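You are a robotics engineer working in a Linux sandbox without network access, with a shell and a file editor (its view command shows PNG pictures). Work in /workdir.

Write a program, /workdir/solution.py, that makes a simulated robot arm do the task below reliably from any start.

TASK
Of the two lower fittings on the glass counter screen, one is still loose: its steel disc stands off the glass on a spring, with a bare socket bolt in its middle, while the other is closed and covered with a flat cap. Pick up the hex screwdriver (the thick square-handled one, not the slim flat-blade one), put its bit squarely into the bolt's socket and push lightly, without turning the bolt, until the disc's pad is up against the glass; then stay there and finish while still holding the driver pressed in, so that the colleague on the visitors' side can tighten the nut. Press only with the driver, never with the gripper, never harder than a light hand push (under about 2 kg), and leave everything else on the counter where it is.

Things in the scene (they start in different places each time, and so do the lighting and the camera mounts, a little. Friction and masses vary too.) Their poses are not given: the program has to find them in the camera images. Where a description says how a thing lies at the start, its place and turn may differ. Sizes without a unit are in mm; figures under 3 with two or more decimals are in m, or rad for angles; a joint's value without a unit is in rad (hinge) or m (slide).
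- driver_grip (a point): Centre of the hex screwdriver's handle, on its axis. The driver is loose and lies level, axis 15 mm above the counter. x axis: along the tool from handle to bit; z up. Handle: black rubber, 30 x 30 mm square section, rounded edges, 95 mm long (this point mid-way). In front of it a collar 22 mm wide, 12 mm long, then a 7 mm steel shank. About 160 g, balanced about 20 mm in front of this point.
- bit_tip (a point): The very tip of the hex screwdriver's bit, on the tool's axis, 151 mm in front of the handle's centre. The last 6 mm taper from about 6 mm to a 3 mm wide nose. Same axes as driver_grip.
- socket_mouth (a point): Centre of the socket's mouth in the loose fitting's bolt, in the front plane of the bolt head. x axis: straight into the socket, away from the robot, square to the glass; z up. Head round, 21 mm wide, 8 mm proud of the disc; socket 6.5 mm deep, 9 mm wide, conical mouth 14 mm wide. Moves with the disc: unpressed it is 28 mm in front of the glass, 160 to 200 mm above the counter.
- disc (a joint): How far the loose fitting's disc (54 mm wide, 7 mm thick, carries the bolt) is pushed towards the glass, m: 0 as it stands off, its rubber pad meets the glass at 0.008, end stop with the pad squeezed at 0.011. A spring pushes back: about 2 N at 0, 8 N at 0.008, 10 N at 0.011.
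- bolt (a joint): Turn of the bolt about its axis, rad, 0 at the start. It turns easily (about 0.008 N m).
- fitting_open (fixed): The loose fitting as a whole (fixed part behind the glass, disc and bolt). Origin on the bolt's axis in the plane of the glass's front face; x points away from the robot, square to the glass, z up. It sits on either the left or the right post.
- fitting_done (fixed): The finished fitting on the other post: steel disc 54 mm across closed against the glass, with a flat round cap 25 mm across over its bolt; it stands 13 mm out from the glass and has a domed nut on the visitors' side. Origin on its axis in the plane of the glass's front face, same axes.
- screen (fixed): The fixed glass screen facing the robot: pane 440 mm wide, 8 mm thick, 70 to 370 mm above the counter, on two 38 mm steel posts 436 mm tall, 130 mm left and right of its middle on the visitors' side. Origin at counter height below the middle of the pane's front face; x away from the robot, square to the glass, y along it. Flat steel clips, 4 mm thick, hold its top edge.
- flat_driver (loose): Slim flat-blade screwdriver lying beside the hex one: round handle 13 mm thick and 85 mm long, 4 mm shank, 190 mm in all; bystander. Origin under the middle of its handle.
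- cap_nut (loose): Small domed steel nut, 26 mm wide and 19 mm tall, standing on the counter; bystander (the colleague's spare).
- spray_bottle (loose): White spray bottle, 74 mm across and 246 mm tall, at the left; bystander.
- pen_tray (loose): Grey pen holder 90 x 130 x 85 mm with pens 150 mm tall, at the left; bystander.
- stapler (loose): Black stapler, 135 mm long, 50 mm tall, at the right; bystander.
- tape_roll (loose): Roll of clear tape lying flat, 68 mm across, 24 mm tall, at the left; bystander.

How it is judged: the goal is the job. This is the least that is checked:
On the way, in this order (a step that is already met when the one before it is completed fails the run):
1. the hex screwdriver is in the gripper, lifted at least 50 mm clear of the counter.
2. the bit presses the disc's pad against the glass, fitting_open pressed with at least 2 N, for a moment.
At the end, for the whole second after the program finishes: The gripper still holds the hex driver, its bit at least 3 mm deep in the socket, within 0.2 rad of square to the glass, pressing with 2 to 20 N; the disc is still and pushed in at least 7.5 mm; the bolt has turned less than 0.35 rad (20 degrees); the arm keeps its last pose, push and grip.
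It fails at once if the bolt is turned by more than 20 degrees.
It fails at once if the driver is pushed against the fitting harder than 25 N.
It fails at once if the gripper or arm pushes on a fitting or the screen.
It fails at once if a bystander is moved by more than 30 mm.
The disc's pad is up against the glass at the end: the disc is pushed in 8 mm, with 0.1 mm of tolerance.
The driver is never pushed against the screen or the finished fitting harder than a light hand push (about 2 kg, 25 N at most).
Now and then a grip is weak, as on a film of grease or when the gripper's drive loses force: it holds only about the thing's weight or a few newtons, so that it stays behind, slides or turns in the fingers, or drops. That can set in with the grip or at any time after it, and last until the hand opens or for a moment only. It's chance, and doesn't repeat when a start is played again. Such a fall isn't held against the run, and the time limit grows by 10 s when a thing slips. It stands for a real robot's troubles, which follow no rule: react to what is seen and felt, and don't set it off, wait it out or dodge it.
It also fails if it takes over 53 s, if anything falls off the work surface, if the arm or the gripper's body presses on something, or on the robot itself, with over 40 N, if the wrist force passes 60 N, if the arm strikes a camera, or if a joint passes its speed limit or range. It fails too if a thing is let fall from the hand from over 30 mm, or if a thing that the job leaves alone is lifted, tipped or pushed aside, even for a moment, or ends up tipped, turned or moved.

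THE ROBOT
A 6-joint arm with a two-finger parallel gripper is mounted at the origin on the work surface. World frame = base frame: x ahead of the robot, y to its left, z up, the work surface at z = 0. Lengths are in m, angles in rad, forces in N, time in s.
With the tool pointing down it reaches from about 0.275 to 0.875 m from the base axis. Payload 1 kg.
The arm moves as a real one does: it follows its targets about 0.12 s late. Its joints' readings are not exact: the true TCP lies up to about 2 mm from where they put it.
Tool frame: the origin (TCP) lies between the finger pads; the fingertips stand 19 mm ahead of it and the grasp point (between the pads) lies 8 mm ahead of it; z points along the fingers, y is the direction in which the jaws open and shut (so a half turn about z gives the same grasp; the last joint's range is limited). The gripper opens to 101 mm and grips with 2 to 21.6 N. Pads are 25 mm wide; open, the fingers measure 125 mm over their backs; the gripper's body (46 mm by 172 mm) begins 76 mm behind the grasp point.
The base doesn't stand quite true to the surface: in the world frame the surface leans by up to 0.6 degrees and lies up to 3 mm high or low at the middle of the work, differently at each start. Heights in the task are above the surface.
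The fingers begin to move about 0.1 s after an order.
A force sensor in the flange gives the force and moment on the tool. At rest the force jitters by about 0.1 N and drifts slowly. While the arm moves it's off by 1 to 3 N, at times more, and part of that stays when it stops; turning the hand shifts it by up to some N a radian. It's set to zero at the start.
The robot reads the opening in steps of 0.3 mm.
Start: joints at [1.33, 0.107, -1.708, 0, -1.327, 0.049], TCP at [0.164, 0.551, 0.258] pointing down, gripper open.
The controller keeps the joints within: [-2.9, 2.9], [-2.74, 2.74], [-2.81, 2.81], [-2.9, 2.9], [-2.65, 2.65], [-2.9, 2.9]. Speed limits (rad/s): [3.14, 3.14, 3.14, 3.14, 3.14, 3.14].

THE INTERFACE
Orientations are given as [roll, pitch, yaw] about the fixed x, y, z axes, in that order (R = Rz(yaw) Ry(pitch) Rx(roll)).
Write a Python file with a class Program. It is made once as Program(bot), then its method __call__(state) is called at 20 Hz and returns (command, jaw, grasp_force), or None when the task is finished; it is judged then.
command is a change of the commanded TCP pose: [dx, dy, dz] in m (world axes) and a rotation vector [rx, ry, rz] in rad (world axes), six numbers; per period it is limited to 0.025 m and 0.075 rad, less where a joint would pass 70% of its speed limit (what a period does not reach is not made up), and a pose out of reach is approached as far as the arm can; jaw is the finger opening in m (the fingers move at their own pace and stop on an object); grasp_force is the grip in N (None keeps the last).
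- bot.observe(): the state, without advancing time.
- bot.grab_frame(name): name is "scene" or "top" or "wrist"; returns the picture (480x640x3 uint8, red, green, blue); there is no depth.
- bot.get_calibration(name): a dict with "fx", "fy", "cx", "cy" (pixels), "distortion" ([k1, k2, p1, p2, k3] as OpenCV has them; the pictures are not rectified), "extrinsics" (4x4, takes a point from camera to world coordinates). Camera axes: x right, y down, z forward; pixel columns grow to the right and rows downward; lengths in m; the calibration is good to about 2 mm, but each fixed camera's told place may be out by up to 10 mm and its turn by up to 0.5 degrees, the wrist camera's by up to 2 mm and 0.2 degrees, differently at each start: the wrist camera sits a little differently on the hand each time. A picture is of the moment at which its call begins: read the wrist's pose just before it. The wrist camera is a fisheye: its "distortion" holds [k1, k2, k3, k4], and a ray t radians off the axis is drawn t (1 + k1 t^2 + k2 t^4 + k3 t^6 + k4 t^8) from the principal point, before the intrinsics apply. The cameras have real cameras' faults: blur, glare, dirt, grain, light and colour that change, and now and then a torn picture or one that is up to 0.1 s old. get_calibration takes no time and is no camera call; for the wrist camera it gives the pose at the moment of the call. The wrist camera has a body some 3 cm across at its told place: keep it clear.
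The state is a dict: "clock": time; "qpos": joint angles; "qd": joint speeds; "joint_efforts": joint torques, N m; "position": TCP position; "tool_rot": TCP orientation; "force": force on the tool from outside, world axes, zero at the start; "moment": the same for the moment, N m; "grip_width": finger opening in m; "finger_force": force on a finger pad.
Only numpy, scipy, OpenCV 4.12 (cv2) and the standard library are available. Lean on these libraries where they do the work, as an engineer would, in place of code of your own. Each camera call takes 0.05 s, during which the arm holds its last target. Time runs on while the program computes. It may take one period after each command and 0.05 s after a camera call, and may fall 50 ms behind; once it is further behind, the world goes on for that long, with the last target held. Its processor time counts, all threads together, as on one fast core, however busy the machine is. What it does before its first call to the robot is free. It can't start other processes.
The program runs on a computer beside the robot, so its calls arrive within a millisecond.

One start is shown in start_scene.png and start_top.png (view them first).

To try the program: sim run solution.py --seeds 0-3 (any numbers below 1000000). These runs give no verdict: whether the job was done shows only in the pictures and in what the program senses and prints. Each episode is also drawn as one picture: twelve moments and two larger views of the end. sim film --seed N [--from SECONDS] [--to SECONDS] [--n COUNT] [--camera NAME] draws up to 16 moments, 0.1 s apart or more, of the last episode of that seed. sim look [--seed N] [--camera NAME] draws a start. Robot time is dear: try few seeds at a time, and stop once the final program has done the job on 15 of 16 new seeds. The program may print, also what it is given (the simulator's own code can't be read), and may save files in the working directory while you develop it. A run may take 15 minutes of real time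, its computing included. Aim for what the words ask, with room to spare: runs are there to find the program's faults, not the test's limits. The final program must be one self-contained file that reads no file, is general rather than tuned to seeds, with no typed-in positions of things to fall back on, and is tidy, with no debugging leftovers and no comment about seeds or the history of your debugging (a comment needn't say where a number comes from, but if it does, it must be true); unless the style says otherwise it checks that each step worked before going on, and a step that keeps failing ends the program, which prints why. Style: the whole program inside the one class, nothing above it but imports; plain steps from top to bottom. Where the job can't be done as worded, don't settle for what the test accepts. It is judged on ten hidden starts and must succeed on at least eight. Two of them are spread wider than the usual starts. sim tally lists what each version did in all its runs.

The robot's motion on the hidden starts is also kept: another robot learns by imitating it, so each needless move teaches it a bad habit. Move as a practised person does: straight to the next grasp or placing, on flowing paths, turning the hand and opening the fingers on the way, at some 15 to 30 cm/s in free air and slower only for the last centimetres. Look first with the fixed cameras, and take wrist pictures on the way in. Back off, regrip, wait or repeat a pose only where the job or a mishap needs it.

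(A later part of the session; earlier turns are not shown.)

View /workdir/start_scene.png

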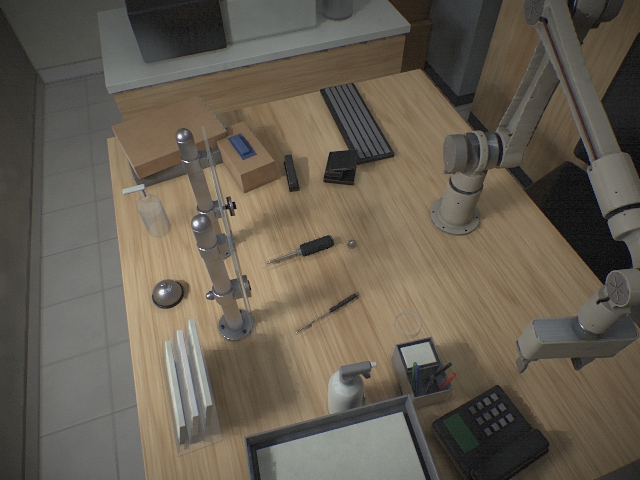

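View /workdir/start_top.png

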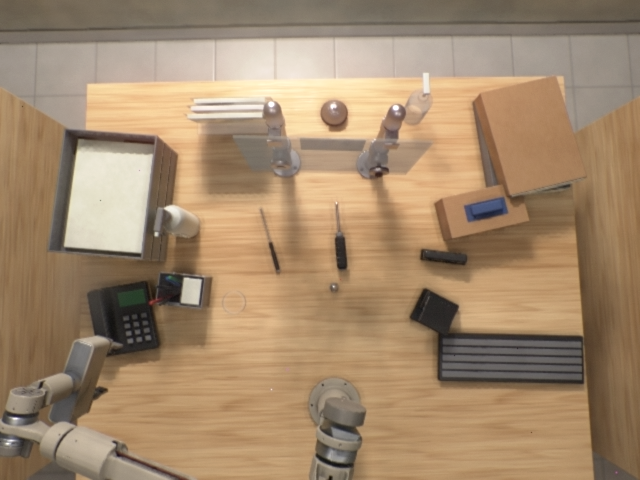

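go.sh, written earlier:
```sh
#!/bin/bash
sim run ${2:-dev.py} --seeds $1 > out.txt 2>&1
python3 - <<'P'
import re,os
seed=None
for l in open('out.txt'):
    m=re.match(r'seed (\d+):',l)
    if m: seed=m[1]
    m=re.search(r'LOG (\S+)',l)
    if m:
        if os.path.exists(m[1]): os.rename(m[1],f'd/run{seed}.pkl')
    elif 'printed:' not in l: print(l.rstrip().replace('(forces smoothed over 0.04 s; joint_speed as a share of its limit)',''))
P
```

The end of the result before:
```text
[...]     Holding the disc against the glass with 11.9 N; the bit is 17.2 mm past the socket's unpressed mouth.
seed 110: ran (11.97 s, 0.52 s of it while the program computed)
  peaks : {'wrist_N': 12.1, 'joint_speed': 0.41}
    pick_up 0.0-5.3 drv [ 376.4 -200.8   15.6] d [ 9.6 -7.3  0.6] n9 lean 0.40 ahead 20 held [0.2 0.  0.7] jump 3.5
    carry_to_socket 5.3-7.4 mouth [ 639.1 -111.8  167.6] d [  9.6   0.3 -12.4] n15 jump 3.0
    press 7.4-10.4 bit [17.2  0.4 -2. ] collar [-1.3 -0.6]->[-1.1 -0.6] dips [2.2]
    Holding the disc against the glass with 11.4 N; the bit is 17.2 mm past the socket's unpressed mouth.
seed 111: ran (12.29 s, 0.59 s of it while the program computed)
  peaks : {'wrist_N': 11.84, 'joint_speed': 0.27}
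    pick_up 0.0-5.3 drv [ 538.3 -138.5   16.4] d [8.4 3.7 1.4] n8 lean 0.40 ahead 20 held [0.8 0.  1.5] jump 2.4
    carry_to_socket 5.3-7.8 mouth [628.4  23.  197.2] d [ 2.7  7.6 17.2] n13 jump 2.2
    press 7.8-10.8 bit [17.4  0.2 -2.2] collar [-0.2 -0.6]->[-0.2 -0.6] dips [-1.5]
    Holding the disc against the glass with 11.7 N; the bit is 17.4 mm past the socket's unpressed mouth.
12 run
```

```bash
cd /workdir && wc solution.py && cat solution.py | head -420
```

```bash
cd /workdir && cat solution.py | tail -n +421; cat go.sh
```

```text
  816  5324 46609 solution.py
from types import SimpleNamespace

import cv2
import numpy as np
from scipy.interpolate import BSpline
from scipy.ndimage import gaussian_filter1d, maximum_filter
from scipy.spatial.transform import Rotation


class Program:
    """Picks up the hex screwdriver and holds the screen's loose fitting pressed against the glass.

    Poses are 4x4 matrices. The steps are generators that yield one command per period and
    return None if they worked, or else a few words on what went wrong.
    """

    TIP = np.array([0.151, 0.0, 0.0, 1.0])   # the bit's tip in the driver's frame
    AXIS_HEIGHT = 0.015                      # of the lying driver
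    BALANCE = 0.020                          # balance point, ahead of the handle's centre
    POST_SIDE, POST_BACK = 0.130, 0.048      # the posts from the middle of the pane's front face
    MOUTH_OUT = 0.028                        # the unpressed socket's mouth from the glass
    STANDOFF = 0.010                         # the push starts this far in front of the mouth
    OPENING, GRIP = 0.046, 21.6
    PUSH = 12.5                              # N, a little more than the spring gives at its end stop
    SHOULDER, UPPER_ARM, FOREARM, HAND = 0.2654, 0.4095, 0.5468, 0.2831   # fitted to the arm's readings
    JOINT_RANGE = np.array([2.9, 2.74, 2.81, 2.9, 2.65, 2.9]) - 0.03
    GREY = (0.3, 0.6, 0.1)                   # colour mixes: plain brightness, and two in which
    WOOD, WARMTH = (1, 0, -0.6), (1, 0, -0.8)   # steel and rubber are dark against the counter
    TRIES = 6

    def __init__(self, bot):
        cv2.setNumThreads(1)
        self.bot = bot
        self.steps = self.run()
        self.joints = np.array([1.33, 0.107, -1.708, 0, -1.327, 0.049])   # as commanded at the start
        self.target = self.kinematics(self.joints)[0]
        self.jaw = self.OPENING
        self.lean = 0.4            # preferred forward lean of the fingers, which lets the camera see ahead
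        self.held = None           # the driver's pose in the hand
        self.counter = None        # the lying driver's height, once the wrist camera has measured it
        self.grips = self.misses = 0
        self.forces, self.finger_forces, self.lookalikes = [], [], []

    def __call__(self, state):
        self.state = state
        self.forces.append(np.array(state["force"]))
        self.finger_forces.append(state["finger_force"])
        return next(self.steps, None)

    # ------------------------------------------------------------------ the job

    def run(self):
        for _ in range(self.TRIES):
            views = [self.picture("top"), self.picture("scene")]
            trouble = self.find_screen(views) or self.find_driver(views)
            if not trouble:
                break
        else:
            print("Giving up:", trouble)
            return

        for _ in range(self.TRIES):
            if self.held is None:
                trouble = yield from self.pick_up()
            trouble = trouble or (yield from self.carry_to_socket())
            trouble = trouble or (yield from self.press())
            if not trouble:
                print(f"Holding the disc against the glass with {self.push:.1f} N; the bit is "
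                      f"{1000 * self.bit_offset()[0]:.1f} mm past the socket's unpressed mouth.")
                return
            print("Mishap:", trouble)
            cause, trouble = trouble, (yield from self.recover())
            if trouble:
                break
        print("Giving up:", trouble or cause)

    def pick_up(self):
        """Fly to the handle, correcting the aim from wrist pictures, and close on it."""
        self.driver_guess, self.driver_traces = self.driver, []
        for _ in range(3):
            if self.blind_nearby():
                self.look_ahead()
        if self.blind_nearby():
            return self.check_reach()
        self.plan_grip()
        trouble = yield from self.glide(self.reach_path(self.driver @ self.grip), 0.035, settle=True,
                                        aim=lambda: self.driver @ self.grip, look=self.look_ahead,
                                        look_within=0.28, check=self.check_reach)
        if trouble and self.driver_traces:
            way = self.between(self.hand(), self.driver @ self.grip)
            if np.linalg.norm(way[:3]) > 0.007:
                self.lean = 0.2
                self.blocked.append(self.ahead)
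                yield from self.back_off(self.hand()[:3, 2], 0.05)
                return trouble
            yield self.command(self.hand())
        elif trouble:
            return trouble

        self.jaw = 0.0
        for _ in range(16):
            yield self.command(self.target)
            if self.state["finger_force"] > 0.8 * self.GRIP:
                break
        if not self.holding() or self.state["finger_force"] < 0.5 * self.GRIP:
            return "the fingers have no firm hold on the handle"

        # The pads square and centre the driver; its height and pitch in the hand stay as it lay.
        offset = self.grip @ np.linalg.inv(self.hand()) @ self.driver
        self.grasped = self.held = np.linalg.inv(self.grip) @ self.pose(
            offset[:3, 3] * (1, 0, 1), (0, -offset[2, 0], 0))
        self.collar_shifts, self.collar_heights, self.tip_dips, self.unseen, self.misses = [], [], [], 0, 0
        self.grips, self.counter = self.grips + 1, self.driver[2, 3]
        self.look_at_hold(self.picture("wrist"))

    def carry_to_socket(self):
        """Lift the driver and bring its bit onto the bolt's axis, just short of the mouth."""
        watched = 0.18 if self.ahead == self.BALANCE else np.inf   # off its balance point it may swing down
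        trouble = yield from self.glide(self.carry_path(self.target, self.held), 0.015,
                                        aim=lambda: self.hand_at(-self.STANDOFF, self.held),
                                        look=self.look_carrying, look_within=watched, check=self.check_hold)
        for _ in range(12):
            recent = [s for s in self.sightings[self.side] if self.state["clock"] - s.clock < 1.0]
            if trouble or len(recent) >= 3 and np.abs(self.bit_offset()[1:]).max() < 0.003:
                return trouble
            self.look_carrying()
            yield self.command(self.hand_at(-self.STANDOFF, self.held), 0.004)
            trouble = self.check_hold()
        if not trouble and len(self.sightings[self.side]) < 3:
            self.aim_at(-self.side)
            return "no bare socket is seen on this fitting"
        return trouble

    def press(self):
        """Feed the bit in, giving way to side forces, until the disc rests on its end stop."""
        axes = self.mouth[:3, :3]
        depth, sag, steady = -self.STANDOFF, 0.0, 0
        give = np.array([0.0, (0.0, 0.004, -0.004)[self.misses % 3]])   # after a miss aim higher, then lower
        entry, zero = self.hand_at(0.0, self.held), np.mean(self.forces[-4:], axis=0)
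        start = then = looked = self.state["clock"]
        while self.state["clock"] - start < 8.0:
            now = self.state["clock"]
            step, then = np.clip(now - then, 0.05, 0.1), now
            reached = self.bit_offset()[0]
            if depth < -0.002:
                entry, zero = self.hand_at(0.0, self.held), np.mean(self.forces[-5:], axis=0)
            force = (np.mean(self.forces[-2:], axis=0) - zero) @ axes
            self.push = push = -force[0]

            trouble = self.check_hold()
            if trouble:
                return trouble
            spring_travel = np.clip((push - 2.0) / 750.0, 0.0, 0.011)
            if push > 6.0 and reached - spring_travel < 0.002:
                self.misses += 1
                return "the bit is stuck outside the socket"
            if reached > 0.027:
                self.misses += 1
                return "the bit meets too little resistance"
            steady = steady + 1 if abs(push - self.PUSH) < 1.2 else 0
            if steady >= 5:
                return self.check_disc()

            depth += np.clip(0.0024 * (self.PUSH - push), -0.004, 0.015) * step
            sag += (0.0005 * max(push, 0.0) - sag) * step / 0.15   # the wrist yields downwards under the push
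            if depth > 0.0:
                give = np.clip(give + 0.003 * (force[1:] - np.clip(force[1:], -0.6, 0.6)) * step, -0.009, 0.009)
            goal = entry.copy()
            goal[:3, 3] += axes @ (depth, give[0], give[1] + sag)
            yield self.command(goal, 0.002)
            if self.state["clock"] - looked > 0.19:
                looked = self.state["clock"]
                view = self.picture("wrist")
                self.look_at_hold(view)
                if depth < -0.002:
                    self.look_at_socket(view, self.side)
        return "the push does not settle"

    def recover(self):
        """Draw back. Unless the hold is sound, put the driver down, let go and find it again."""
        if self.held is not None:
            lost_low = self.hand()[2, 3] < self.driver[2, 3] + 0.07
            if self.bit_offset()[0] > -self.STANDOFF and self.bit_offset()[2] > -0.05:
                yield from self.back_off(self.mouth[:3, 0], self.bit_offset()[0] + self.STANDOFF + 0.002)
            if not self.check_hold() and self.misses < 3:
                return None
            if self.holding():
                home = self.driver @ np.linalg.inv(self.held)
                yield from self.glide(self.return_path(home), 0.03, settle=True,
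                                      check=lambda: not self.holding() or self.bumped())
                lost_low = self.hand()[2, 3] < self.driver[2, 3] + 0.07
            if not lost_low:
                self.driver_traces = []
            self.held = None

        self.jaw = self.OPENING
        for _ in range(20):
            yield self.command(self.target)
            if self.state["grip_width"] > self.OPENING - 0.002:
                break
        if self.driver_traces:
            return None
        for _ in range(8):   # a dropped driver needs a moment to come to rest
            yield self.command(self.target)
        for rise in (0.16, 0.22, 0.28):
            if self.target[2, 3] < rise - 0.02:
                yield from self.back_off(self.target[:3, 2], (rise - self.target[2, 3]) / -self.target[2, 2])
            trouble = self.find_driver([self.picture(name) for name in ("top", "scene", "wrist")])
            if not trouble:
                break
        return trouble

    # ------------------------------------------------------------------ checks

    def holding(self):
        return self.jaw == 0.0 and 0.027 < self.state["grip_width"] < 0.036

    def bumped(self):
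        jump = np.mean(self.forces[-2:], axis=0) - np.median(self.forces[-12:], axis=0)
        return np.linalg.norm(jump) > 7.0 + 25.0 * self.speed(self.state)

    def blind_nearby(self):
        return not self.driver_traces and np.linalg.norm((self.target - self.driver)[:3, 3]) < 0.09

    def check_reach(self):
        if self.blind_nearby():
            return "the wrist camera does not see the driver"
        if self.bumped():
            return "the hand touched something on its way"

    def check_hold(self):
        if not self.holding():
            return "the driver is out of the fingers"
        if max(self.finger_forces[-6:]) < 0.4 * self.GRIP:
            return "the grip has lost its force"
        if len(self.collar_shifts) >= 3 and abs(np.median(self.collar_shifts[-3:], axis=0)[0]) > 0.008:
            return "the driver has slid along the fingers"
        if self.grips > 2:   # glare or dirt can mimic the signs below
            return None
        if self.unseen >= 4:
            return "the driver is not where it was gripped"
        heights = self.collar_heights
        if len(heights) >= 6 and np.median(heights[-3:]) < np.median(heights[:3]) - 0.007:
            return "the driver has sunk in the fingers"
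        if len(self.tip_dips) >= 3:
            dip = np.median(self.tip_dips[-3:])
            if min(abs(dip), abs(dip - self.tip_dips[0])) > 0.012:
                return "the driver has turned in the fingers"

    def check_disc(self):
        """Object if the wrist picture shows that the disc has not gone in."""
        travels = np.arange(0.0, 0.015, 0.002)
        trace = self.trace(self.picture("wrist"), self.GREY, [self.mouth @ self.pose((t, 0, 0)) for t in travels],
                           self.socket_outline, 1)
        if trace and trace.score > 0.4 and (np.linalg.inv(self.mouth) @ trace.pose)[0, 3] < 0.005:
            self.misses += 1
            return "the disc has not gone in"

    # ------------------------------------------------------------------ geometry

    @staticmethod
    def pose(position=(0, 0, 0), angles=(0, 0, 0)):
        matrix = np.eye(4)
        matrix[:3, :3], matrix[:3, 3] = Rotation.from_euler("xyz", angles).as_matrix(), position
        return matrix

    @staticmethod
    def apply(poses, points):
        return points @ np.swapaxes(poses[..., :3, :3], -1, -2) + poses[..., None, :3, 3]

    @staticmethod
    def grid(*axes):
        return np.stack(np.meshgrid(*axes, indexing="ij"), -1).reshape(-1, len(axes))

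    @staticmethod
    def unit(vectors):
        return vectors / (np.linalg.norm(vectors, axis=-1, keepdims=True) + 1e-12)

    @staticmethod
    def between(start, end):
        """The shift and the rotation vector, in world axes, that take one pose to another."""
        turn = Rotation.from_matrix(end[..., :3, :3] @ np.swapaxes(start[..., :3, :3], -1, -2))
        return np.concatenate([(end - start)[..., :3, 3], turn.as_rotvec()], -1)

    @staticmethod
    def moved(pose, change):
        result = pose.copy()
        result[:3, :3] = Rotation.from_rotvec(change[3:]).as_matrix() @ pose[:3, :3]
        result[:3, 3] += change[:3]
        return result

    def kinematics(self, joints):
        """The TCP's pose and Jacobian."""
        links = ((0, 0, self.SHOULDER), (0, 0.0127, 0), (0, 0, self.UPPER_ARM), (0, 0, self.FOREARM),
                 (0, -0.0409, 0), (0, 0, self.HAND))
        axes = np.array([(0, 0, 1), (0, 1, 0), (0, -1, 0), (0, 0, 1), (0, -1, 0), (0, 0, 1)])
        frames = [np.eye(4)]
        for link, axis, angle in zip(links, axes, joints):
            frames.append(frames[-1] @ self.pose(link, axis * angle))
        tool = frames[-1] @ self.pose(angles=(0, 0, np.pi))
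        turns = np.array([frame[:3, :3] @ axis for frame, axis in zip(frames[1:], axes)])
        return tool, np.c_[np.cross(turns, (tool - frames[1:])[:, :3, 3]), turns].T

    def speed(self, state):
        return np.linalg.norm(self.kinematics(state["qpos"])[1][:3] @ state["qd"])

    def hand(self):
        return self.pose(self.state["position"], self.state["tool_rot"])

    def hand_at(self, depth, held):
        """The hand's pose with the bit on the bolt's axis, `depth` past the unpressed mouth."""
        # Far out to the left the hand rolls inwards, which keeps its body off the tall things there.
        roll = np.clip(5.0 * ((self.mouth_guess(self.side) @ (-0.2, 0, 0, 1))[1] - 0.21), 0.0, 0.35)
        return self.mouth @ self.pose((depth - self.TIP[0], 0, 0), (roll, 0, 0)) @ np.linalg.inv(held)

    def bit_offset(self):
        """The bit's tip in the frame of the unpressed mouth."""
        return (np.linalg.inv(self.mouth) @ self.hand() @ self.held @ self.TIP)[:3]

    # ------------------------------------------------------------------ paths

    @staticmethod
    def spline(corners, degree, start, end, turning):
        """Poses along a spline, turning from `start` to `end` within the given share of the way."""
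        knots = np.r_[[0] * degree, np.linspace(0, 1, len(corners) - degree + 1), [1] * degree]
        way = np.linspace(0, 1, 80)
        share = np.clip((way - turning[0]) / (turning[1] - turning[0]), 0, 1)
        first, last = Rotation.from_matrix([start[:3, :3], end[:3, :3]]).as_euler("xyz")
        turn = last - first
        turn[0] = (turn[0] + np.pi) % (2 * np.pi) - np.pi
        path = np.tile(np.eye(4), (len(way), 1, 1))
        path[:, :3, 3] = BSpline(knots, np.array(corners), degree)(way)
        path[:, :3, :3] = Rotation.from_euler("xyz", first + np.outer(share ** 2 * (3 - 2 * share), turn)).as_matrix()
        return path

    def reach_path(self, goal):
        """An arc that stays above the bystanders and comes down along the fingers' direction."""
        start, way = self.target[:3, 3], self.between(self.target, goal)
        across, along = abs(way[:3] @ goal[:3, 1]), np.linalg.norm(way[:2])
        rise = np.clip(8 * across + 2 * along + 0.5 * abs(way[5]) - 0.10, 0.0, 0.21)
        above = goal[:3, 3] - rise * goal[:3, 2]
        via = start + np.clip(3 * start[2] - 0.15, 0.0, 0.6) * (above - start)
        via[2] = max(start[2] if rise > 0.1 else via[2], above[2])
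        return self.spline([start, via, above, goal[:3, 3]], 3, self.target, goal, (0.05, 0.7))

    def carry_path(self, start, held):
        """The hand's way as the tip leaves the counter, keeps off the glass and curves onto the bolt's axis."""
        to_tip = held @ self.pose(self.TIP[:3])
        first, last = start @ to_tip, self.hand_at(-self.STANDOFF, held) @ to_tip
        x, y, z = (np.linalg.inv(self.mouth) @ first)[:3, 3]
        if z < -0.08:
            back = min(x, -0.05)
            corners = [(x, y, z + 0.03), (back, y, z + 0.04 - 0.2 * back),
                       (0.5 * back - 0.03, 0.15 * y, -0.01), (-0.05, 0, 0)]
        else:
            corners = [(-self.STANDOFF - 0.3 * abs(y), 0.5 * y, 0.5 * z)]
        corners = self.apply(self.mouth, np.array([(x, y, z), *corners, (-self.STANDOFF, 0, 0)]))
        return self.spline(corners, 2, first, last, (0.27, 0.78)) @ np.linalg.inv(to_tip)

    def return_path(self, home):
        """The carry in reverse, joined from wherever the hand is."""
        path = self.carry_path(home, self.held)
        gaps = self.between(path, self.target)
        nearest = max(np.linalg.norm(gaps[:, :3], axis=1).argmin(), 1)
        fading = np.clip(1 - np.arange(nearest + 1) / min(nearest, 40), 0, 1)
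        return np.array([self.moved(pose, f * gaps[nearest]) for pose, f in zip(path[nearest::-1], fading)])

    def plan_grip(self):
        """Choose the hand's lean and its place on the handle that leave room for the whole job."""
        best = np.inf
        options = self.grid(np.arange(0.0, 0.81, 0.05), self.BALANCE + 0.015 * np.arange(-3, 2))
        costs = np.abs(options[:, 0] - self.lean) + 15 * np.abs(options[:, 1] - self.BALANCE)
        for place in self.blocked:
            costs += np.clip(3 - 75 * np.abs(options[:, 1] - place), 0, None)
        for (lean, ahead), cost in zip(options[costs.argsort()], np.sort(costs)):
            if cost >= best:
                break
            # The grasp point, 8 mm ahead of the TCP, goes 5 mm above the axis: the fingertips clear the counter.
            grip = self.pose((ahead, 0, 0.005), (np.pi, -lean, 0)) @ self.pose((0, 0, -0.008))
            goal = self.driver @ grip
            cost += self.awkwardness(np.concatenate(
                [self.reach_path(goal)[31::4], self.carry_path(goal, np.linalg.inv(grip))[::4]]))
            if cost < best:
                best, self.grip, self.ahead = cost, grip, ahead

    def awkwardness(self, path):
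        """Penalty for a path that brings the hand near the screen, folds the elbow or straightens the wrist."""
        body = self.grid([-0.023, 0.023], np.linspace(-0.086, 0.086, 7), [-0.068, -0.10, -0.14])
        camera = self.grid([0.063, 0.093], [0.005, 0.035], [-0.114, -0.144])
        fingers = self.grid([0.013], [-0.038, 0.038], [0.0, -0.035])
        points = self.apply(np.linalg.inv(self.screen) @ path, np.vstack([body, camera, fingers]))
        points[..., 1] = np.abs(points[..., 1])
        pane, fitting = ((0, 0, 0.07), (0.07, 0.22, 0.44)), ((-self.MOUTH_OUT, 0.10, 0.13), (0, 0.16, 0.23))
        gap = min(np.linalg.norm(points - np.clip(points, *box), axis=-1).min() for box in (pane, fitting))

        wrist = path[:, :3, 3] - self.HAND * path[:, :3, 2] - (0, 0, self.SHOULDER)
        span = np.linalg.norm(wrist, axis=1)
        slope = np.arcsin(wrist[:, 2] / span) - np.arccos(
            np.clip((self.FOREARM ** 2 + span ** 2 - self.UPPER_ARM ** 2) / (2 * self.FOREARM * span), -1, 1))
        forearm = np.c_[self.unit(wrist[:, :2]) * np.cos(slope)[:, None], np.sin(slope)]
        bend = np.arccos(np.sum(forearm * path[:, :3, 2], axis=1).clip(-1, 1))
        return 60 * max(0.030 - gap, 0) + 30 * max(0.245 - span.min(), 0) + 5 * max(0.30 - bend.min(), 0)

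    # ------------------------------------------------------------------ motion

    def command(self, goal, limit=0.0245):
        """One period's step towards `goal`, short enough for the controller to take all of it."""
        change = self.between(self.target, goal)
        change /= max(1.0, np.linalg.norm(change[:3]) / limit, np.linalg.norm(change[3:]) / 0.073)
        joints = self.joints
        for _ in range(2):
            tool, jacobian = self.kinematics(joints)
            joints = joints + np.linalg.lstsq(
                jacobian, self.between(tool, self.moved(self.target, change)), rcond=2e-3)[0]
        turn = np.clip(joints, -self.JOINT_RANGE, self.JOINT_RANGE) - self.joints
        self.joints = self.joints + turn / max(1.0, np.abs(turn).max() / 0.095)
        target = self.kinematics(self.joints)[0]
        change, self.target = self.between(self.target, target), target
        return change, self.jaw, self.GRIP
```

```text
    def glide(self, path, end_speed, aim=None, look=None, look_within=0.0, check=None, settle=False):
        """Follow a path smoothly, bending its end to `aim()`. Stops early if `check()` objects."""
        steps = self.between(path[:-1], path[1:])
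        lengths = np.maximum(np.linalg.norm(steps[:, :3], axis=1), 0.3 * np.linalg.norm(steps[:, 3:], axis=1))
        marks = np.r_[0, np.cumsum(lengths + 1e-6)]
        done, speed, bend, overtime = 0.0, 0.0, np.zeros(6), 0.0
        then = looked = self.bot.observe()["clock"]
        while overtime < 0.8:
            now = self.bot.observe()["clock"]
            step, then = np.clip(now - then, 0.05, 0.1), now
            left = marks[-1] - done
            speed = min(speed + 0.6 * step, 0.30, 0.12 + 0.5 * left, end_speed + 2.2 * left)
            done = min(done + speed * step, marks[-1])
            wanted = self.between(path[-1], aim()) if aim else bend
            bend = bend + (wanted * min(1.0, 1.5 * done / marks[-1]) - bend) * step / 0.2

            # The arm holds its target during a picture: half of that lost step is taken beforehand.
            due = look and left < look_within and now - looked > (0.29 if speed > 0.14 else 0.14)
            place = min(done + (0.025 * speed if due else 0.0), marks[-1])
            index = min(np.searchsorted(marks, place, side="right") - 1, len(steps) - 1)
            share = (place - marks[index]) / (marks[index + 1] - marks[index])
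            goal = self.moved(self.moved(path[index], share * steps[index]), bend)
            yield self.command(goal)

            trouble = check and check()
            if trouble:
                return trouble
            if done == marks[-1]:
                overtime += step
                lag = np.linalg.norm((goal - (self.hand() if settle else self.target))[:3, 3])
                if lag < 0.0025 and np.linalg.norm((wanted - bend)[:3]) < 0.0015:
                    return None
            if due:
                looked = now
                look()

    def back_off(self, direction, distance):
        """Take the load off the hand and withdraw it against `direction`."""
        back = np.r_[-direction, 0, 0, 0]
        path = [self.target, self.moved(self.hand(), 0.2 * distance * back), self.moved(self.hand(), distance * back)]
        yield from self.glide(np.array(path), 0.03, settle=True)

    # ------------------------------------------------------------------ pictures

    def picture(self, name):
        """A wrist picture as it comes, or the rectified median of three from a fixed camera."""
        state, told = self.bot.observe(), self.bot.get_calibration(name)
        image = self.bot.grab_frame(name)
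        view = SimpleNamespace(
            wrist=name == "wrist", clock=state["clock"], speed=self.speed(state),
            hand=self.pose(state["position"], state["tool_rot"]), pose=np.array(told["extrinsics"]),
            matrix=np.array([[told["fx"], 0, told["cx"]], [0, told["fy"], told["cy"]], [0, 0, 1]]),
            lens=np.array(told["distortion"], float))
        if not view.wrist:
            second, third = self.bot.grab_frame(name), self.bot.grab_frame(name)
            median = np.clip(third, np.minimum(image, second), np.maximum(image, second))
            image = cv2.undistort(median, view.matrix, view.lens)
        view.image = image.astype(np.float32)
        return view

    @staticmethod
    def project(view, points):
        local = (points - view.pose[:3, 3]) @ view.pose[:3, :3]
        flat = local[..., :2] / np.maximum(local[..., 2:], 1e-4)
        if view.wrist:
            return cv2.fisheye.distortPoints(flat.reshape(-1, 1, 2), view.matrix, view.lens).reshape(flat.shape)
        return flat * np.diag(view.matrix)[:2] + view.matrix[:2, 2]

    @staticmethod
    def sample(image, pixels):
        rows = pixels.astype(np.float32).reshape(len(pixels), -1, 2)
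        values = cv2.remap(image, rows, None, cv2.INTER_LINEAR, borderMode=cv2.BORDER_REPLICATE)
        return values.reshape(pixels.shape[:-1] + image.shape[2:])

    @staticmethod
    def tones(view, *mixes):
        return cv2.GaussianBlur(cv2.transform(view.image, np.array(mixes)), (0, 0), 0.7)

    @staticmethod
    def slopes(image):
        return np.dstack([cv2.Sobel(image, -1, *order, scale=0.125) for order in ((1, 0), (0, 1))])

    # ------------------------------------------------------------------ the screen, from the fixed cameras

    def find_screen(self, views):
        """Find the pair of posts, allowing each camera a small offset, and see which bolt is bare."""
        cell, turns = 0.004, np.arange(-0.6, 0.6, 0.025)
        xs, ys = np.arange(0.46, 0.90, cell), np.arange(-0.36, 0.36, cell)
        pairs = []
        for view in views:
            posts = self.post_scores(view, self.grid(xs, ys, [0.0])).reshape(len(xs), len(ys)).astype(np.float32)
            pairs.append(np.array([sum(
                cv2.warpAffine(posts, np.array([[1, 0, s * np.cos(a)], [0, 1, -s * np.sin(a)]]), posts.shape[::-1])
                for s in (self.POST_SIDE / cell, -self.POST_SIDE / cell)) for a in turns]))
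        agreed = sum(maximum_filter(pair, (3, 7, 7)) + 0.1 * pair for pair in pairs)
        peak = np.array(np.unravel_index(agreed.argmax(), agreed.shape))

        found, scores, left_darker = [], [], 0.0
        for view, pair in zip(views, pairs):
            low = np.maximum(peak - (2, 4, 4), 0)
            near = pair[low[0]:peak[0] + 3, low[1]:peak[1] + 5, low[2]:peak[2] + 5]
            a, i, j = low + np.unravel_index(near.argmax(), near.shape)
            screen = self.pose((xs[i], ys[j], 0), (0, 0, turns[a])) @ self.pose((-self.POST_BACK, 0, 0))
            found.append((*screen[:2, 3], turns[a]))
            scores.append(max(near.max(), 0.01))
            left_darker += np.log(self.bolt_shade(view, screen, -1) / self.bolt_shade(view, screen, 1))
        if max(scores) < 0.35:
            return "the screen's posts are not seen"
        x, y, turn = np.average(found, axis=0, weights=np.square(scores))
        self.screen = self.pose((x, y, 0), (0, 0, turn))
        self.sightings = {1: [], -1: []}   # of a bare bolt, on the left and on the right
        self.aim_at(1 if left_darker > 0 else -1)

    def post_scores(self, view, feet):
        """How well the picture's edges follow the outline (sides, dome, flange) of a post at each of `feet`."""
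        feet, up = feet[:, None].astype(np.float32), np.float32([0, 0, 1])
        dome = feet + 0.417 * up
        ray = self.unit(dome - view.pose[:3, 3].astype(np.float32))
        side = self.unit(np.cross(ray, up))
        far = np.cross(side, ray)
        rise = np.linspace(0.05, 0.41, 9, dtype=np.float32)[:, None] * up
        arc = np.linspace(0, np.pi, 9, dtype=np.float32)[:, None]
        ring = np.float32([(np.cos(a), np.sin(a), 0) for a in np.arange(16) * np.pi / 8])
        parts = [(feet + rise + 0.019 * side, up), (feet + rise - 0.019 * side, up),
                 (dome + 0.019 * (np.cos(arc) * side + np.sin(arc) * far), np.cos(arc) * far - np.sin(arc) * side),
                 (feet + 0.045 * ring + 0.004 * up, np.cross(up, ring))]
        pixels = self.project(view, np.hstack([points for points, _ in parts]))
        along = self.unit(self.project(view, np.hstack([points + 0.002 * way for points, way in parts])) - pixels)

        slopes = self.slopes(self.tones(view, (0.2, 0.2, 0.2), (1.0, 0.0, -1.0)))
        size = np.linalg.norm(slopes, axis=2)
        slopes = self.sample(slopes / (size + 0.5 * cv2.blur(size, (31, 31)) + 0.3)[..., None], pixels)
        dx, dy, u, v = slopes[..., :2], slopes[..., 2:], along[..., :1], along[..., 1:]
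        return ((dx * v - dy * u) ** 2 - (dx * u + dy * v) ** 2).sum(-1).mean(-1)

    def bolt_shade(self, view, screen, side):
        """The darkest tone where a bare black bolt would be, as a share of the tone around it."""
        box = self.grid(np.linspace(-0.03, -0.018, 4), side * self.POST_SIDE + np.linspace(-0.008, 0.008, 5),
                        np.linspace(0.155, 0.205, 8))
        grey, pixels = self.tones(view, self.GREY), self.project(view, self.apply(screen, box))
        around = cv2.getRectSubPix(grey, (40, 40), tuple(pixels.mean(0)))
        return (self.sample(grey, pixels).min() + 1) / (np.median(around) + 1)

    def mouth_guess(self, side):
        return self.screen @ self.pose((-self.MOUTH_OUT, side * self.POST_SIDE, 0.18))

    def aim_at(self, side):
        """Set the mouth's pose: a robust mean of its sightings, trusting most the slow and late ones."""
        self.side, self.mouth, seen = side, self.mouth_guess(side), self.sightings[side]
        if seen:
            places = np.array([s.place for s in seen])
            doubts = np.array([0.0006 + 0.03 * (s.speed + np.linalg.norm(s.eye - seen[-1].eye)) for s in seen])
            place = places[(np.linalg.norm(places[:, None] - places, axis=2) / doubts).sum(1).argmin()]
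            for _ in range(4):
                place = np.average(places, axis=0, weights=1 / (doubts ** 2 + 0.5 * ((places - place) ** 2).sum(1)))
            self.mouth[:3, 3] = place

    # ------------------------------------------------------------------ the driver on the counter

    def find_driver(self, views):
        """Take the best-fitting dark handle with a shank, preferring one that the cameras agree on."""
        seen = [self.driver_candidates(view) for view in views]
        best = 0.0
        for candidate in np.vstack(seen):
            if any(np.hypot(*(other - candidate)[:2]) < 0.03 and abs(np.sin(other[2] - candidate[2])) < 0.25
                   for other in self.lookalikes):
                continue
            same = [rows[(np.hypot(*(rows - candidate)[:, :2].T) < 0.035) & (np.cos(rows[:, 2] - candidate[2]) > 0.96)]
                    for rows in seen]
            same = np.array([rows[rows[:, 3].argmax()] for rows in same if len(rows)])
            score = same[:, 3].max() + 0.5 * (same[:, 3].sum() - same[:, 3].max())
            if score > best:
                best, weights = score, same[:, 3] ** 2
                place = np.average(same[:, :2], axis=0, weights=weights)
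                turn = np.angle(np.sum(weights * np.exp(1j * same[:, 2])))
        if best < 0.8:
            return "the hex driver is not seen"
        self.driver = self.pose((*place, self.counter or self.AXIS_HEIGHT), (0, 0, turn))
        self.blocked = []         # places along the handle where a finger has met something
        if not self.lookalikes:   # dark bystanders, never to be taken for the driver after a drop
            self.lookalikes = [row for row in np.vstack(seen) if row[3] > 0.3 and np.hypot(*(row[:2] - place)) > 0.05]

    def driver_candidates(self, view):
        """Rows of x, y, turn and score, from the picture laid flat on the counter."""
        cell, corner = 0.003, np.array([0.15, -0.45])
        xs, ys = np.arange(corner[0], 0.8, cell), np.arange(corner[1], 0.45, cell)
        places = self.grid(xs, ys, [self.AXIS_HEIGHT]).reshape(len(xs), len(ys), 3)
        wood = self.sample(self.tones(view, self.WOOD), self.project(view, places))
        parts = [self.grid(np.linspace(-0.039, 0.039, 7), [-0.011, 0, 0.011]),
                 self.grid(np.linspace(-0.04, 0.04, 6), [-0.03, 0.03]),
                 self.grid([-0.061], np.linspace(-0.01, 0.01, 4)), self.grid([0.067], [-0.016, -0.012, 0.012, 0.016]),
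                 *(self.grid(np.linspace(0.075, 0.14, 8), [y]) for y in (0.0, -0.011, 0.011))]
        probes, cuts = np.vstack(parts) @ [1, 1j], np.cumsum([len(part) for part in parts[:-1]])

        def best_of(poses, shank_weight):
            spots = ((poses[:, :2] - corner) @ [1, 1j])[:, None] + np.exp(1j * poses[:, 2:]) * probes
            handle, beside, behind, ahead, shank, left, right = np.split(
                self.sample(wood, np.dstack([spots.imag, spots.real]) / cell), cuts, 1)
            contrast = np.minimum(beside.mean(1), np.minimum(behind.mean(1), ahead.mean(1))) - handle.mean(1)
            slimness = np.ptp(handle.reshape(-1, 7, 3).mean(1), axis=1)
            unevenness = 3 * handle.var(1) + 2 * np.hstack([beside, behind, ahead]).var(1) + 3 * slimness ** 2 + 25
            scores = (contrast / np.sqrt(contrast ** 2 + unevenness)) ** 3
            line = np.tanh((np.minimum(left, right) - shank) / (0.2 * np.abs(beside.mean(1) - handle.mean(1)) + 2)[:, None])
            scores += shank_weight * line.mean(1)
            return np.r_[poses[scores.argmax()], scores.max()]

        blobs = cv2.GaussianBlur(wood, (0, 0), 14) - cv2.GaussianBlur(wood, (0, 0), 6)
        peaks = np.argwhere((blobs == maximum_filter(blobs, 5)) & (blobs > 0))
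        peaks = peaks[np.argsort(-blobs[tuple(peaks.T)])[:40]]
        coarse = self.grid(*[np.linspace(-0.016, 0.016, 5)] * 2, np.arange(32) * np.pi / 16)
        fine = self.grid(*[np.linspace(-0.009, 0.009, 7)] * 2, np.linspace(-0.24, 0.24, 13))
        handles = sorted((best_of(coarse + (*(corner + p * cell), 0), 0.0) for p in peaks), key=lambda h: -h[3])
        return np.array([best_of(best_of(h[:3] + (0, 0, flip) + fine, 0.4)[:3] + 0.4 * fine, 0.4)
                         for h in handles[:8] for flip in (0, np.pi)]).reshape(-1, 4)

    # ------------------------------------------------------------------ looking with the wrist camera

    def look_ahead(self):
        """On the way to the handle: refine the driver's pose and look at both fittings."""
        view = self.picture("wrist")
        locked = len(self.driver_traces) >= 3
        turns = [0.0] if locked else np.linspace(-0.14, 0.14, 5)
        trace = self.trace(view, self.GREY, [self.driver @ self.pose(angles=(0, 0, turn)) for turn in turns],
                           self.handle_outline, 6 if locked else 14)
        if trace and trace.score > 0.33:
            self.driver_traces.append(trace)
            baseline = np.linalg.norm(trace.eye - self.driver_traces[0].eye)   # the height needs views from afar
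            doubt = 0.0001 if baseline < 0.08 else 0.0005 if self.counter else 0.003
            self.driver = self.fit(self.driver_traces, self.driver, self.driver_guess, (0.015, 0.015, doubt, 0, 0, 0.1))
        for side in (1, -1):
            self.look_at_socket(view, side)
        if len(self.sightings[-self.side]) >= len(self.sightings[self.side]) + 4:
            self.aim_at(-self.side)

    def look_carrying(self):
        view = self.picture("wrist")
        self.look_at_hold(view)
        self.look_at_socket(view, self.side)

    def look_at_socket(self, view, side):
        """Look for a bare black bolt on this side. The disc's known size gives its distance."""
        guess = self.mouth_guess(side)
        eye = (np.linalg.inv(guess) @ view.pose)[:3, 3]
        if np.linalg.norm(eye) > 0.42 or self.unit(eye)[0] > -0.45:
            return
        known = side == self.side and len(self.sightings[side]) >= 2
        trace = known and self.trace(view, self.GREY, [self.mouth], self.socket_outline, 10)
        if not trace or trace.score < 0.45:
            poses = [guess @ self.pose((0, 0, z)) for z in (-0.012, 0.012)] + [self.mouth] * known
            trace = self.trace(view, self.GREY, poses, self.socket_outline, 14)
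        if not trace or trace.score < 0.38:
            return
        mouth = self.fit([trace], trace.pose, trace.pose, (0.025, 0.025, 0.025, 0, 0, 0))
        ring = np.array([(0, np.cos(a), np.sin(a)) for a in np.arange(12) * np.pi / 6])
        head, disc = np.median(self.sample(view.image, self.project(view, self.apply(
            mouth, np.array([0.006 * ring + (0.002, 0, 0), 0.020 * ring + (0.008, 0, 0)])))).mean(2), axis=1)
        if head > 0.85 * disc or np.any(np.abs(mouth - guess)[:3, 3] > (0.03, 0.03, 0.036)):
            return
        trace.place = mouth[:3, 3]
        self.sightings[side].append(trace)
        self.aim_at(self.side)

    def look_at_hold(self, view):
        """Follow the collar in the hand, and watch the tip for signs that the driver has turned."""
        grasped = view.hand @ self.grasped
        for reach in (4, 12):
            trace = self.trace(view, self.WARMTH, [view.hand @ self.held], self.collar_outline, reach)
            if trace and trace.score > 0.55:
                break
        self.unseen = 0 if trace and trace.score > 0.35 else self.unseen + 1
        if self.unseen:
            return
        shift, sized = (np.linalg.inv(grasped) @ self.fit([trace], trace.pose, grasped, (0.03, 0.03, z, 0, 0, 0))
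                        for z in (0.0001, 0.03))
        self.collar_shifts.append(shift[:2, 3])
        along = np.median(self.collar_shifts[-3:], axis=0)[0]
        across = np.median(self.collar_shifts, axis=0)[1]   # the pads let it slide, but not move sideways
        if len(self.collar_shifts) >= 3:
            self.held = self.grasped @ self.pose((along, across, 0))
        if grasped[2, 3] > self.driver[2, 3] + 0.06 and abs(shift[1, 3] - across) < 0.001:
            self.collar_heights.append(sized[2, 3])   # clear of shadows, the collar's size tells its height
        self.look_at_tip(view)

    def look_at_tip(self, view):
        """See where the shank ends, provided that it shows against a plain background."""
        xs, ys = np.arange(0.08, 0.20, 0.0005), np.linspace(-0.007, 0.007, 15)
        strip = self.apply(view.hand @ self.held, self.grid(xs, ys, [0.0]).reshape(len(xs), len(ys), 3))
        strip = gaussian_filter1d(self.sample(view.image, self.project(view, strip)), 1.2, axis=0)
        left, middle, right = strip[:, :2].mean(1, keepdims=True), strip[:, 5:10], strip[:, -2:].mean(1, keepdims=True)
        light = (left + right).mean((1, 2)) / 2 + 10
        bar = np.tanh(np.sqrt(((middle - left) * (middle - right)).sum(-1).clip(0)).mean(1) / (0.12 * light)) ** 2
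        end = np.clip(np.cumsum(bar - 0.5).argmax(), 30, len(xs) - 30)
        sides = np.hstack([left, right])[end - 30:end + 30].mean(2)
        plain = sides.std() < 0.08 * sides.mean() and sides.mean() < 220
        if plain and bar[:end - 5].mean() > 0.8 and bar[end + 8:].mean() < 0.2:
            eye = (np.linalg.inv(view.hand @ self.held) @ view.pose)[:3, 3]
            short = self.TIP[0] + 0.002 - xs[end]   # a level tip shows some 2 mm beyond its place
            self.tip_dips.append(short * eye[2] / (self.TIP[0] - eye[0]))

    # ------------------------------------------------------------------ outlines in the wrist picture
    # An outline is the model's edge points as seen from `eye`, with the edges' directions, outward normals
    # and signs: 1 where the picture gets brighter outwards, -1 where darker, 0 where it may be either.

    def handle_outline(self, eye):
        ends = [((end * 0.0475, y, 0.012), (0, 1, 0), (end, 0, 0))
                for y in np.linspace(-0.009, 0.009, 6) for end in (-1, 1)]
        return self.with_sides(eye, ends, [(x, 0.011, 0.004) for x in np.linspace(-0.04, 0.04, 8)])

    def collar_outline(self, eye):
        front = [((0.0595, side * y, np.sqrt(0.011 ** 2 - y ** 2)), (0, 1, 0), (1, 0, 0))
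                 for y in np.linspace(0.0055, 0.0085, 4) for side in (-1, 1)]
        front += [((0.0475, y, 0.012), (0, 1, 0), (1, 0, 0)) for y in np.linspace(-0.009, 0.009, 4)]
        return self.with_sides(eye, front, [(x, 0.011, 0.004) for x in (0.036, 0.0385, 0.041)]
                               + [(x, 0.0, 0.011) for x in (0.051, 0.0535, 0.056)])

    def with_sides(self, eye, edges, sections):
        """Add the driver's sides at sections given by place, half flat width and corner radius."""
        across = self.unit(np.cross(eye, (1, 0, 0)))
        edges = edges + [((x, 0, 0) + flat * np.sign(out) + radius * out, (1, 0, 0), out)
                         for x, flat, radius in sections for out in (across, -across)]
        return (*map(np.array, zip(*edges)), np.ones(len(edges)))

    def socket_outline(self, eye):
        """The bolt's head, the disc's rim and the black pad behind it, with the sizes they show in pictures."""
        out = np.array([(0, np.cos(a), np.sin(a)) for a in (np.arange(36) + 0.5) * np.pi / 18])
        facing = out @ self.unit(eye)
        rings = [(facing > 0, 0.0079, 0.0104, 1), (facing <= 0, 0.0005, 0.0104, 1), (facing < 0.1, 0.0094, 0.0267, 0),
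                 (facing > 0.35, 0.0136, 0.0267, -1), (facing > 0.35, 0.0181, 0.0267, 1)]
        points, out, signs = map(np.array, zip(*[
            ((depth, 0, 0) + radius * way, way, sign) for shown, depth, radius, sign in rings for way in out[shown]]))
        return points, np.cross((1, 0, 0), out), out, signs

    def trace(self, view, mix, poses, outline, reach):
        """Match an outline at the best of `poses`, shifted by up to `reach` pixels, and measure its edges.

        Each edge found is kept as a model point and the plane through the camera in which it lies.
        """
        tone = self.tones(view, mix).clip(0)
        gradient = self.slopes(tone)
        steep = np.minimum(0.12 * tone + 1.5, 2.0 * cv2.blur(cv2.magnitude(*cv2.split(gradient)), (41, 41)) + 0.3)
        shifts = self.grid(*[np.arange(-reach, reach + 1.0)] * 2)
        best = SimpleNamespace(score=0.0)
        for pose in poses:
            points, along, out, signs = outline((np.linalg.inv(pose) @ view.pose)[:3, 3])
            pixels, ahead, outside = self.project(
                view, self.apply(pose, np.array([points, points + 0.001 * along, points + 0.001 * out])))
            in_hand = self.apply(np.linalg.inv(view.hand) @ pose, points)
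            behind_gripper = in_hand[:, 0] + in_hand[:, 2] < -0.051
            shown = np.all((pixels > 4) & (pixels < (636, 476)), axis=1) & ~behind_gripper
            if shown.mean() < (0.9 if outline == self.socket_outline else 0.5):
                continue
            normals = self.unit(ahead - pixels)[:, ::-1] * (1, -1)
            normals *= np.sign(np.sum(normals * (outside - pixels), axis=1, keepdims=True))
            points, normals, signs, spots = points[shown], normals[shown], signs[shown], pixels[shown] + shifts[:, None]
            slopes = np.sum(self.sample(gradient, spots) * normals, -1)
            slopes = np.tanh(slopes / self.sample(steep, spots))
            scores = np.where(signs, signs * slopes, np.abs(slopes)).mean(1)
            if scores.max() > best.score:
                best = SimpleNamespace(score=scores.max(), pose=pose, points=points, normals=normals,
                                       signs=signs[:, None], pixels=spots[scores.argmax()])
        if best.score < 0.25:
            return None

        offsets = np.arange(-2.5, 2.51, 0.25)
        spots = best.pixels[:, None] + offsets[:, None] * best.normals[:, None]
        slopes = np.sum(self.sample(gradient, spots) * best.normals[:, None], -1)
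        slopes = np.where(best.signs, best.signs * slopes, np.abs(slopes))
        keep = (np.abs(offsets[slopes.argmax(1)]) < 2.2) & (slopes.max(1) > 1.0)
        if keep.mean() < 0.5:
            return None
        weights = np.clip(slopes - 0.7 * slopes.max(1, keepdims=True), 0, None)[keep]
        points, normals, eye = best.points[keep], best.normals[keep], view.pose[:3, 3]
        pixels = best.pixels[keep] + normals * (weights @ offsets / weights.sum(1))[:, None]
        ends = np.array([pixels, pixels + normals[:, ::-1] * (1, -1), pixels + normals])
        rays = cv2.fisheye.undistortPoints(ends.reshape(-1, 1, 2), view.matrix, view.lens).reshape(3, -1, 2)
        rays = self.unit(np.dstack([rays, np.ones(rays.shape[:2])])) @ view.pose[:3, :3].T
        planes = self.unit(np.cross(rays[0], rays[1]))
        metres_per_pixel = np.sum(planes * rays[2], axis=1) * np.linalg.norm(self.apply(best.pose, points) - eye, axis=1)
        return SimpleNamespace(points=points, planes=planes / metres_per_pixel[:, None], eye=eye,
                               clock=view.clock, speed=view.speed, score=best.score, pose=best.pose)

    def fit(self, traces, start, prior, spread):
        """The pose, within about `spread` of `prior`, that best explains the traces; near pictures count most."""
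        points = np.vstack([t.points for t in traces])
        planes = np.vstack([t.planes / (0.5 + 3.0 * np.linalg.norm(t.eye - traces[-1].eye)) for t in traces])
        eyes = np.vstack([np.tile(t.eye, (len(t.points), 1)) for t in traces])
        pose = start
        for tolerance in (8.0, 4.0, 2.0, 1.5, 1.0, 1.0, 1.0, 1.0):
            errors = np.sum(planes * (self.apply(pose, points) - eyes), axis=1)
            weights = 1 / np.hypot(1, errors / tolerance)
            local = planes @ pose[:3, :3]
            rows = np.c_[local, np.cross(points, local)] * spread * weights[:, None]
            strayed = self.between(np.eye(4), np.linalg.inv(prior) @ pose) / np.maximum(spread, 1e-4)
            change = spread * np.linalg.lstsq(np.vstack([rows, np.eye(6)]), -np.r_[errors * weights, strayed])[0]
            pose = pose @ self.pose(change[:3], change[3:])
        return pose
#!/bin/bash
sim run ${2:-dev.py} --seeds $1 > out.txt 2>&1
python3 - <<'P'
import re,os
seed=None
for l in open('out.txt'):
    m=re.match(r'seed (\d+):',l)
    if m: seed=m[1]
    m=re.search(r'LOG (\S+)',l)
    if m:
        if os.path.exists(m[1]): os.system(f'rm -rf d/run{seed}; mv {m[1]} d/run{seed}')
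    elif 'printed:' not in l: print(l.rstrip().replace('(forces smoothed over 0.04 s; joint_speed as a share of its limit)',''))
P
```

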